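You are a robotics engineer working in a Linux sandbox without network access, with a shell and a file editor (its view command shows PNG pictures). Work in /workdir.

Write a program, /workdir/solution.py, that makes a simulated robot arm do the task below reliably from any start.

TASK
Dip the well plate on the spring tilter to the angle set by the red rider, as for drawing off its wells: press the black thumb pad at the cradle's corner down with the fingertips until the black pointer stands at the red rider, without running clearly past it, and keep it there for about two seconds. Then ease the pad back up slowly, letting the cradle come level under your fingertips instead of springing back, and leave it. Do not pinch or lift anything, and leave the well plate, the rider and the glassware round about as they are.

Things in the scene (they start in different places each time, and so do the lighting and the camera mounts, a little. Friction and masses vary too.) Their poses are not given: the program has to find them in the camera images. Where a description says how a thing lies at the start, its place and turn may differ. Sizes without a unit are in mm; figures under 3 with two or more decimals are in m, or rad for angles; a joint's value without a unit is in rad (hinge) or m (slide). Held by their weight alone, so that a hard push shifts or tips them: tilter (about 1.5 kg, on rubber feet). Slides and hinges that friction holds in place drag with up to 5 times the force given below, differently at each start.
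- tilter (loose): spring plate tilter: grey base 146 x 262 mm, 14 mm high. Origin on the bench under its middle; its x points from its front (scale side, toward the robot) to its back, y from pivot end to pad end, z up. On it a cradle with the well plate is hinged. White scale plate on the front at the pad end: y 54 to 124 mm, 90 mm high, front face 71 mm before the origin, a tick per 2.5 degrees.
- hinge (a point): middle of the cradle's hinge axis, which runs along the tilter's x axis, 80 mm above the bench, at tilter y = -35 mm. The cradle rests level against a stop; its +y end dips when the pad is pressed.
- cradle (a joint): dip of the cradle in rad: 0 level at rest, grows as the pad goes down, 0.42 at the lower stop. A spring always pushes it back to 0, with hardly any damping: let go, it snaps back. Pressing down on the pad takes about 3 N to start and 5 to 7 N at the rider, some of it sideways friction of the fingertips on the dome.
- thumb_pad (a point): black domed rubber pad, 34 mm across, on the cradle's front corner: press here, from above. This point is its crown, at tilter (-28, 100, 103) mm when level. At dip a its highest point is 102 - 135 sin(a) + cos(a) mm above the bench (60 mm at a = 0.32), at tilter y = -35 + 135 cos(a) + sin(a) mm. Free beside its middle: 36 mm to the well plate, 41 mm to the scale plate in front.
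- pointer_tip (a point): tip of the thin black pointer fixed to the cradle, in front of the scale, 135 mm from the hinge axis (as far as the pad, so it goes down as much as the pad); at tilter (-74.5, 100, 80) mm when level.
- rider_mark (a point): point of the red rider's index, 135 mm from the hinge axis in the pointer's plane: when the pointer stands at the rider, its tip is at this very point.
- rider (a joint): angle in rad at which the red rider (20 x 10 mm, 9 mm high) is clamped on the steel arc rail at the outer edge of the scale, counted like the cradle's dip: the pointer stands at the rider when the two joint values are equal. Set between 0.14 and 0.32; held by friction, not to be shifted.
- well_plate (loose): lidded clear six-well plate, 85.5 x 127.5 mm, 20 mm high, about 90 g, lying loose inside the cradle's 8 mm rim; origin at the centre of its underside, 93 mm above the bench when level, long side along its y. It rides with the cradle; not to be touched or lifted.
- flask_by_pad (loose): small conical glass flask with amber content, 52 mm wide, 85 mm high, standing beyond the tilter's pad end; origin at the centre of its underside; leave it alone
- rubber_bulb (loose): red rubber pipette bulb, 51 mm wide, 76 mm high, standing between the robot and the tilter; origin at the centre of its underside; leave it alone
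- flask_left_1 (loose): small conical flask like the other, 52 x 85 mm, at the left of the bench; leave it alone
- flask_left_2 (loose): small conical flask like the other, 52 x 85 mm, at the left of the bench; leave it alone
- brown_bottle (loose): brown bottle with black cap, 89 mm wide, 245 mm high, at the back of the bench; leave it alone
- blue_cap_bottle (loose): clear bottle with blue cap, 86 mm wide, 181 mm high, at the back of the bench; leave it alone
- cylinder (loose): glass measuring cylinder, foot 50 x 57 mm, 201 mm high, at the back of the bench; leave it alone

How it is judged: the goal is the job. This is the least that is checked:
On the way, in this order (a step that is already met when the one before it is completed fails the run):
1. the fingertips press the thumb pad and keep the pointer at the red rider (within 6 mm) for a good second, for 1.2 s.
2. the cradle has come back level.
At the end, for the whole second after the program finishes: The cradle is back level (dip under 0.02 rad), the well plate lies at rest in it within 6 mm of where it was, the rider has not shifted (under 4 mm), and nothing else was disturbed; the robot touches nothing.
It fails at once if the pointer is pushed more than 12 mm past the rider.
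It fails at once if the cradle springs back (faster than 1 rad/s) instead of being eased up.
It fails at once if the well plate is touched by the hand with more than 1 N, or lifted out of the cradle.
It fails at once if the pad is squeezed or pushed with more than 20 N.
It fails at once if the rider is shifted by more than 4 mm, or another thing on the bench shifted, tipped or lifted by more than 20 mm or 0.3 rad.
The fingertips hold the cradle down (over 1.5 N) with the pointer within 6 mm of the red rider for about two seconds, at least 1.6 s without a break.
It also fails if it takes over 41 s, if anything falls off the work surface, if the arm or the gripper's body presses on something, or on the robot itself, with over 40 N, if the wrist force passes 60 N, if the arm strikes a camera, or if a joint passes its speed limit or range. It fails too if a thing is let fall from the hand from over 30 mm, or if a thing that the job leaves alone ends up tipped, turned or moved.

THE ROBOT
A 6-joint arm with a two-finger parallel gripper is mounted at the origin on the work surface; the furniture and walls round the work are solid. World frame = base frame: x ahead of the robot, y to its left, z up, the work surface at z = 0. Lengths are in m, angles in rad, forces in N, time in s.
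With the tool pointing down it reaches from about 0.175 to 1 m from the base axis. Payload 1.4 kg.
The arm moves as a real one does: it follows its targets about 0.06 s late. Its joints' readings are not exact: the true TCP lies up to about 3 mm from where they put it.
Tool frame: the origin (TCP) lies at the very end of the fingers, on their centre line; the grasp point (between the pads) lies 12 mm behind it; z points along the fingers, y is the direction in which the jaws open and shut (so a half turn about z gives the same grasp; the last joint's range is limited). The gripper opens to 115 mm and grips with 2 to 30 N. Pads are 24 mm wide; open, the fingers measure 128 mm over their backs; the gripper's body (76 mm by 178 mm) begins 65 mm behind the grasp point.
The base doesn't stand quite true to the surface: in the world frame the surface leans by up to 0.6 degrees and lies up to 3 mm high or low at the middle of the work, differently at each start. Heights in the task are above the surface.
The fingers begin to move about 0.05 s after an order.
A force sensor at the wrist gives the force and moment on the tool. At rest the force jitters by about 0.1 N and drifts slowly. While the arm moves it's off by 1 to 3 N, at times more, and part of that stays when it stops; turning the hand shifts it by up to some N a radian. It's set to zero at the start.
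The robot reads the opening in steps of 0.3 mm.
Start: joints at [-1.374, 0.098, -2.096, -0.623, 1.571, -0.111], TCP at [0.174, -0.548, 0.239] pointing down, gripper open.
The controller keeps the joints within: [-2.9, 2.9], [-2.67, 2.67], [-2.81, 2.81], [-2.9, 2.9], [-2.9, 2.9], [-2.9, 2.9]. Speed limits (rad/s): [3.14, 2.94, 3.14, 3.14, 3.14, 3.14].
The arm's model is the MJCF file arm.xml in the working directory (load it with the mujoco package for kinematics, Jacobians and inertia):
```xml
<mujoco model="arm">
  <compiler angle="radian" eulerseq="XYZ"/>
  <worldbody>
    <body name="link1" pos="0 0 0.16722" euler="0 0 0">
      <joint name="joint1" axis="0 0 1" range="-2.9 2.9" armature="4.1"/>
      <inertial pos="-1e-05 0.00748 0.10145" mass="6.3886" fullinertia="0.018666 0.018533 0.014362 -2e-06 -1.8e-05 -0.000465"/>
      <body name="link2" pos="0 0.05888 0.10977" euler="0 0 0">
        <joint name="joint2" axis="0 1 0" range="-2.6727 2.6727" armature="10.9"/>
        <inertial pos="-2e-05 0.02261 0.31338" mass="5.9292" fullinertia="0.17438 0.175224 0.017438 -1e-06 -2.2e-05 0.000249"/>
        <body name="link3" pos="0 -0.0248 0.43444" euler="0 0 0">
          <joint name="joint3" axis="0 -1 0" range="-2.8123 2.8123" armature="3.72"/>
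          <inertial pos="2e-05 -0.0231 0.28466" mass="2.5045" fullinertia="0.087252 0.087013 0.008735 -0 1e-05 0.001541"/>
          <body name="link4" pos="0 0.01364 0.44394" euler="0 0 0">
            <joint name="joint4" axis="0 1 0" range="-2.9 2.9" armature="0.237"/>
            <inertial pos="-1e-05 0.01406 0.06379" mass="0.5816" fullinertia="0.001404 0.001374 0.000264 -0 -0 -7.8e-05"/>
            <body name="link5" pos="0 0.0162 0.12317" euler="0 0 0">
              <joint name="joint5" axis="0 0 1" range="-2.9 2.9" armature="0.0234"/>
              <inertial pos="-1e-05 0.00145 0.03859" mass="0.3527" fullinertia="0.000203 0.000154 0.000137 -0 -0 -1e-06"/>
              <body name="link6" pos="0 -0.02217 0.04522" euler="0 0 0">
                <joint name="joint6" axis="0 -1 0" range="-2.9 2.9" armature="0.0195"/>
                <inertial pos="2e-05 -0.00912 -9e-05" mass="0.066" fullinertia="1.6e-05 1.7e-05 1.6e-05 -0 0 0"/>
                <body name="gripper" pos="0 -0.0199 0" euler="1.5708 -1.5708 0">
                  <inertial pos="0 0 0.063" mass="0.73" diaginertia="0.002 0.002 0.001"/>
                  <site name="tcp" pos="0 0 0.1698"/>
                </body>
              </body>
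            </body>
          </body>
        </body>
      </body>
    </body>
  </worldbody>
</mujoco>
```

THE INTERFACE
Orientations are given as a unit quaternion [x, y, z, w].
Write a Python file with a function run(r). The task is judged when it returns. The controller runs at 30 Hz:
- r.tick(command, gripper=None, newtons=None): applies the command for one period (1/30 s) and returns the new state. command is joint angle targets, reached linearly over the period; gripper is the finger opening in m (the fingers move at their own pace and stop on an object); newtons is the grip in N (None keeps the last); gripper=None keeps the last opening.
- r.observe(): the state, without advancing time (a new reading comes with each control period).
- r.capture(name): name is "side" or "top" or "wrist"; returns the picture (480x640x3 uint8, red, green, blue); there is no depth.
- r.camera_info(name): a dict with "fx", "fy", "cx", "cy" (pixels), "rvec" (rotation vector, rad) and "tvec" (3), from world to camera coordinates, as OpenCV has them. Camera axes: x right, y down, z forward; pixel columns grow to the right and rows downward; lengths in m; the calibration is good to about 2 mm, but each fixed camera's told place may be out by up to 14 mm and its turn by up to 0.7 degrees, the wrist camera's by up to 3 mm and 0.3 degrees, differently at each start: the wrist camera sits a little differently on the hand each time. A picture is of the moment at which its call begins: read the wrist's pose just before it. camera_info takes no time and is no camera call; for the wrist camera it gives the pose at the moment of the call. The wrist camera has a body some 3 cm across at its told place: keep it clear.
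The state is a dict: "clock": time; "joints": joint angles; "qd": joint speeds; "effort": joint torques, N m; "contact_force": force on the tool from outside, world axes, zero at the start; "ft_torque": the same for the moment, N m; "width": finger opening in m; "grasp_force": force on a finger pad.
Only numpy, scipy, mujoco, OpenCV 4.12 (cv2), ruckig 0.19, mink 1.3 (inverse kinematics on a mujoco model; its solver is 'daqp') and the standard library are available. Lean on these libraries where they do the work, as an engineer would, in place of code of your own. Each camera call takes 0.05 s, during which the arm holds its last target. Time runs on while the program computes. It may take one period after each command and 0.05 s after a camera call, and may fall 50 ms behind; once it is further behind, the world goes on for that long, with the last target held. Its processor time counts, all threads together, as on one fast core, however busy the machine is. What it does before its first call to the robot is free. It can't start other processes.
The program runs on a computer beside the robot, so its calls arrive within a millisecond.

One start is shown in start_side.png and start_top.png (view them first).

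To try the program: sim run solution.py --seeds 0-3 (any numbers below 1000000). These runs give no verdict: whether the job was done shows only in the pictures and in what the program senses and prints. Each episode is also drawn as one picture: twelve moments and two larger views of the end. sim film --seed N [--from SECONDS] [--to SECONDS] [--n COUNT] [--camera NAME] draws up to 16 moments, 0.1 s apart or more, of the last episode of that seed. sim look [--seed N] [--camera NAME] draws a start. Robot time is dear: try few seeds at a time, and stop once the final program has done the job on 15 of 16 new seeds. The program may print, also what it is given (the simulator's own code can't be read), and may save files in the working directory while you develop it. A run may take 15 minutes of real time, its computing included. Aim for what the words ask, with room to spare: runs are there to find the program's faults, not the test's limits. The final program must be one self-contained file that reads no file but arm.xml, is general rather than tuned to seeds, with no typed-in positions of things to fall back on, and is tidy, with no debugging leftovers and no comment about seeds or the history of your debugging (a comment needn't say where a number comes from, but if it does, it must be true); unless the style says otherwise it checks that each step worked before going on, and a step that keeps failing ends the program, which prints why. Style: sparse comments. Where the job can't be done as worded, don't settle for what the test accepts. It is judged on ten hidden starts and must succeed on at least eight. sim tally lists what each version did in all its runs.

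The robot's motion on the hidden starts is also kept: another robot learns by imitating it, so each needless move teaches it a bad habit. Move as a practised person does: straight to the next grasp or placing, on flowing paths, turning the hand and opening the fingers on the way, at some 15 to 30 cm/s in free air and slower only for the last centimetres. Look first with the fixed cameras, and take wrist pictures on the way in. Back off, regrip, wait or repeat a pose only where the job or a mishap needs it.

View /workdir/start_side.png

View /workdir/start_top.png

```bash
cd /workdir; ls -la; cat arm.xml; sim --help; nproc; python -V
```

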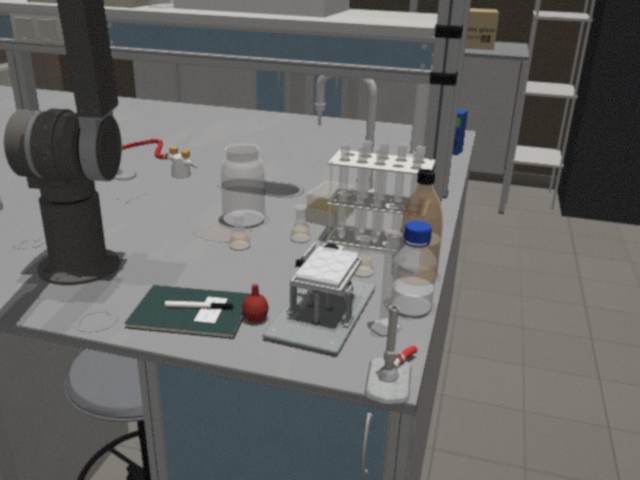

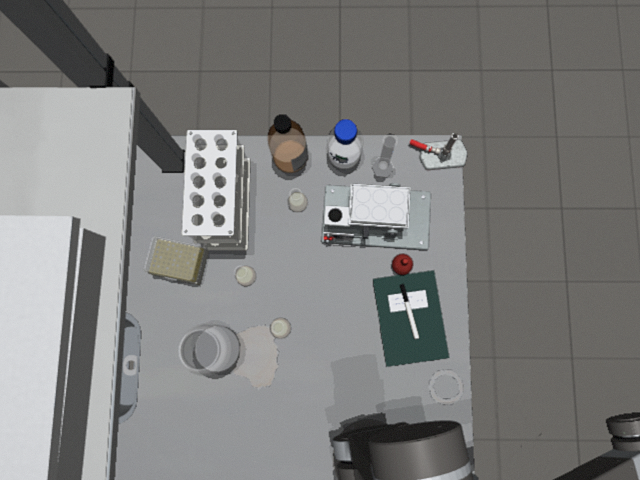

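```text
total 880
drwxr-xr-x  3 agent agent   4096 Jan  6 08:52 .
drwxr-xr-x 23 root  root    4096 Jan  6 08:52 ..
-rw-r--r--  1 agent agent   2087 Jan  1  1970 arm.xml
drwxr-xr-x  2 agent agent   4096 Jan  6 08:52 pics
-rw-r--r--  1 agent agent 444944 Jan  1  1970 start_side.png
-rw-r--r--  1 agent agent 436480 Jan  1  1970 start_top.png
<mujoco model="arm">
  <compiler angle="radian" eulerseq="XYZ"/>
  <worldbody>
    <body name="link1" pos="0 0 0.16722" euler="0 0 0">
      <joint name="joint1" axis="0 0 1" range="-2.9 2.9" armature="4.1"/>
      <inertial pos="-1e-05 0.00748 0.10145" mass="6.3886" fullinertia="0.018666 0.018533 0.014362 -2e-06 -1.8e-05 -0.000465"/>
      <body name="link2" pos="0 0.05888 0.10977" euler="0 0 0">
        <joint name="joint2" axis="0 1 0" range="-2.6727 2.6727" armature="10.9"/>
        <inertial pos="-2e-05 0.02261 0.31338" mass="5.9292" fullinertia="0.17438 0.175224 0.017438 -1e-06 -2.2e-05 0.000249"/>
        <body name="link3" pos="0 -0.0248 0.43444" euler="0 0 0">
          <joint name="joint3" axis="0 -1 0" range="-2.8123 2.8123" armature="3.72"/>
          <inertial pos="2e-05 -0.0231 0.28466" mass="2.5045" fullinertia="0.087252 0.087013 0.008735 -0 1e-05 0.001541"/>
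          <body name="link4" pos="0 0.01364 0.44394" euler="0 0 0">
            <joint name="joint4" axis="0 1 0" range="-2.9 2.9" armature="0.237"/>
            <inertial pos="-1e-05 0.01406 0.06379" mass="0.5816" fullinertia="0.001404 0.001374 0.000264 -0 -0 -7.8e-05"/>
            <body name="link5" pos="0 0.0162 0.12317" euler="0 0 0">
              <joint name="joint5" axis="0 0 1" range="-2.9 2.9" armature="0.0234"/>
              <inertial pos="-1e-05 0.00145 0.03859" mass="0.3527" fullinertia="0.000203 0.000154 0.000137 -0 -0 -1e-06"/>
              <body name="link6" pos="0 -0.02217 0.04522" euler="0 0 0">
                <joint name="joint6" axis="0 -1 0" range="-2.9 2.9" armature="0.0195"/>
                <inertial pos="2e-05 -0.00912 -9e-05" mass="0.066" fullinertia="1.6e-05 1.7e-05 1.6e-05 -0 0 0"/>
                <body name="gripper" pos="0 -0.0199 0" euler="1.5708 -1.5708 0">
                  <inertial pos="0 0 0.063" mass="0.73" diaginertia="0.002 0.002 0.001"/>
                  <site name="tcp" pos="0 0 0.1698"/>
                </body>
              </body>
            </body>
          </body>
        </body>
      </body>
    </body>
  </worldbody>
</mujoco>usage: sim [-h] {run,look,film,tally} ...

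positional arguments:
  {run,look,film,tally}

options:
  -h, --help            show this help message and exit
4
Python 3.13.15
```

```bash
cd /workdir; for c in run look film tally; do sim $c --help; done; ls pics; python -c "
import cv2
for n,(x0,y0,x1,y1) in dict(top=(300,165,460,285),side=(240,230,400,350)).items():
    im=cv2.imread(f'start_{n}.png'); cv2.imwrite(f'/tmp/z_{n}.png',cv2.resize(im[y0:y1,x0:x1],None,fx=7,fy=7,interpolation=cv2.INTER_CUBIC))
"
```

View /tmp/z_top.png

View /tmp/z_side.png

```text
usage: sim run [-h] [--seeds SEEDS] [--film] program

positional arguments:
  program

options:
  -h, --help     show this help message and exit
  --seeds SEEDS
  --film
usage: sim look [-h] [--seed SEED] [--camera CAMERA]

options:
  -h, --help       show this help message and exit
  --seed SEED
  --camera CAMERA
usage: sim film [-h] [--seed SEED] [--from START] [--to STOP] [--n N]
                [--camera CAMERA]

options:
  -h, --help       show this help message and exit
  --seed SEED
  --from START
  --to STOP
  --n N
  --camera CAMERA
usage: sim tally [-h] [program]

positional arguments:
  program

options:
  -h, --help  show this help message and exit
```

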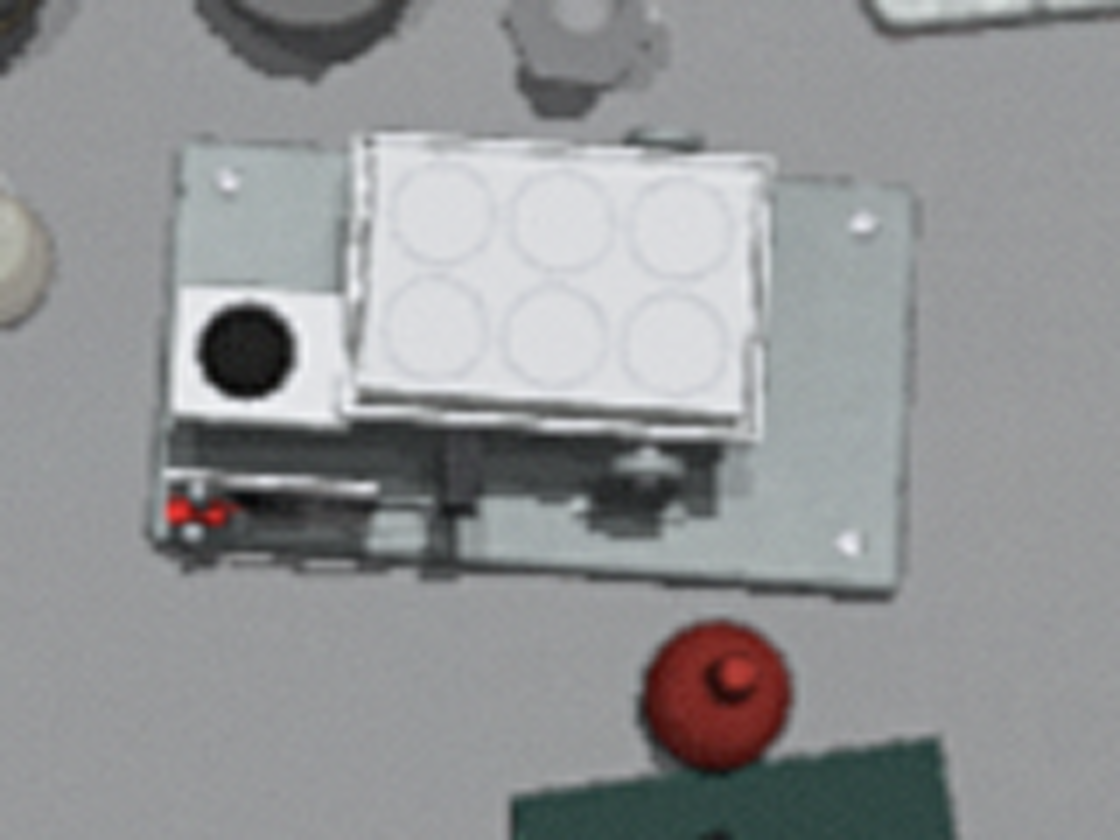

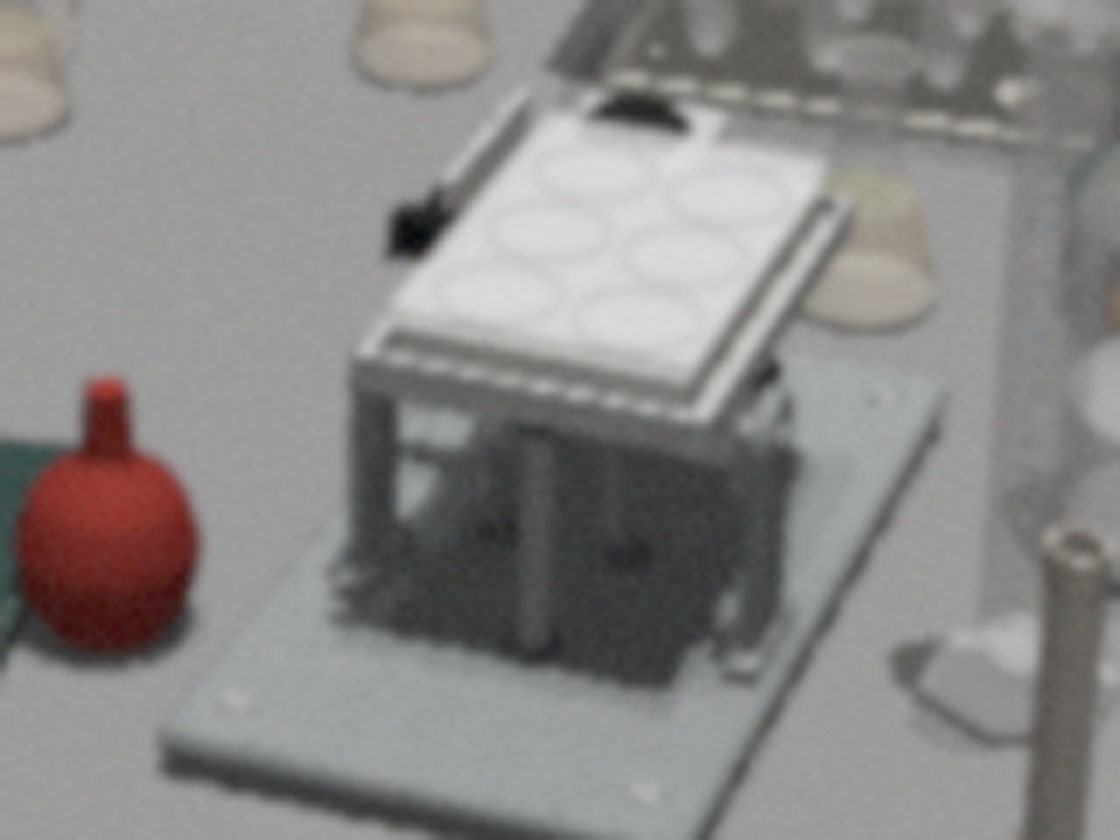

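```bash
cd /workdir; mkdir -p dev; cat > dev/probe0.py <<'E'
import numpy as np, cv2, mujoco, pickle, time, os
def run(r):
    m=mujoco.MjModel.from_xml_path('arm.xml'); d=mujoco.MjData(m)
    s=r.observe(); print(s)
    d.qpos[:]=s['joints']; mujoco.mj_kinematics(m,d)
    p=d.site_xpos[0]; R=d.site_xmat[0].reshape(3,3); print(p,R)
    out={}
    for n in ('top','side','wrist'):
        c=r.camera_info(n); im=r.capture(n); out[n]=(c,im)
        Rc=cv2.Rodrigues(np.array(c['rvec'],float))[0]; pc=-Rc.T@np.array(c['tvec'])
        print(n,c,pc)
        if n=='wrist': print('in tool',R.T@(pc-p),R.T@Rc.T)
    k=len([f for f in os.listdir('dev') if f.startswith('p0_')])
    pickle.dump(out,open(f'dev/p0_{time.time():.3f}.pkl','wb'))
E
sim run dev/probe0.py --seeds 0; sim look --seed 0 --camera wrist; for s in 1 2 3 4 5 6; do sim look --seed $s --camera top; done; ls pics dev
```

```text
seed 0: ran (1.45 s)
  peaks (forces smoothed over 0.04 s; joint_speed as a share of its limit): {'wrist_N': 0.02, 'joint_speed': 0.0}
  printed:
    {'clock': 0.0, 'joints': array([-1.37441257,  0.0979093 , -2.09713584, -0.62242905,  1.57080135,
           -0.11143666]), 'qd': array([ 0.00160608, -0.00103241, -0.00276058, -0.00158898, -0.00285077,
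           -0.00029043]), 'effort': array([-3.83944014e-02, -2.08482355e+01,  1.41666107e+01, -2.29712974e+00,
           -5.17965494e-03,  5.99248794e-03]), 'contact_force': array([0., 0., 0.]), 'ft_torque': array([-4.69020839e-05, -6.59927304e-04,  3.99196889e-04]), 'grasp_force': 0.0, 'width': 0.115192}
    [ 0.17404746 -0.54724385  0.2376957 ] [[ 3.02978397e-01 -9.52997361e-01 -3.46648838e-04]
     [-9.52995709e-01 -3.02978522e-01  1.78687115e-03]
     [-1.80791065e-03 -2.11028503e-04 -9.99998343e-01]]
    top {'fx': 574.3272910559112, 'fy': 574.3272910559112, 'cx': 323.100127716033, 'cy': 235.78558238587382, 'rvec': array([ 2.13223284, -2.13949035,  0.16817995]), 'tvec': array([0.11342668, 0.52317048, 1.33447083])} [0.3029853  0.10689552 1.40148443]
    side {'fx': 630.1038422860264, 'fy': 630.1038422860264, 'cx': 319.76951924223613, 'cy': 242.20774120678132, 'rvec': array([ 1.9770026 ,  0.26274612, -0.20343418]), 'tvec': array([-0.49125229,  0.0771634 ,  1.39557996])} [ 0.82935404 -1.05637145  0.62544197]
    wrist {'fx': 338.4560652222364, 'fy': 338.4560652222364, 'cx': 318.84140526008804, 'cy': 241.4504475198659, 'rvec': array([-0.4683859 ,  3.02432427,  0.46575013]), 'tvec': array([-0.0199624 ,  0.50886568,  0.56603183])} [ 0.17898943 -0.63096696  0.38675352]
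    in tool [ 0.08101559  0.02062517 -0.14920889] [[-6.04522787e-04 -9.54236337e-01 -2.99052918e-01]
     [ 9.99999739e-01 -4.58838863e-04 -5.57365949e-04]
     [ 3.94641741e-04 -2.99053177e-01  9.54236366e-01]]
1 run
picture: /workdir/pics/look_1.png
picture: /workdir/pics/look_2.png
picture: /workdir/pics/look_3.png
picture: /workdir/pics/look_4.png
picture: /workdir/pics/look_5.png
picture: /workdir/pics/look_6.png
picture: /workdir/pics/look_7.png
dev:
p0_1799225674.964.pkl
probe0.py

pics:
look_1.png
look_2.png
look_3.png
look_4.png
look_5.png
look_6.png
look_7.png
```

```bash
cd /workdir; python -c "
import cv2,numpy as np
ims=[cv2.imread(f'pics/look_{i}.png') for i in range(2,8)]
print(ims[0].shape)
cv2.imwrite('/tmp/m.png',np.vstack([np.hstack(ims[:3]),np.hstack(ims[3:])]))
"
```

View /tmp/m.png

View /workdir/pics/look_1.png

```text
(480, 640, 3)
```

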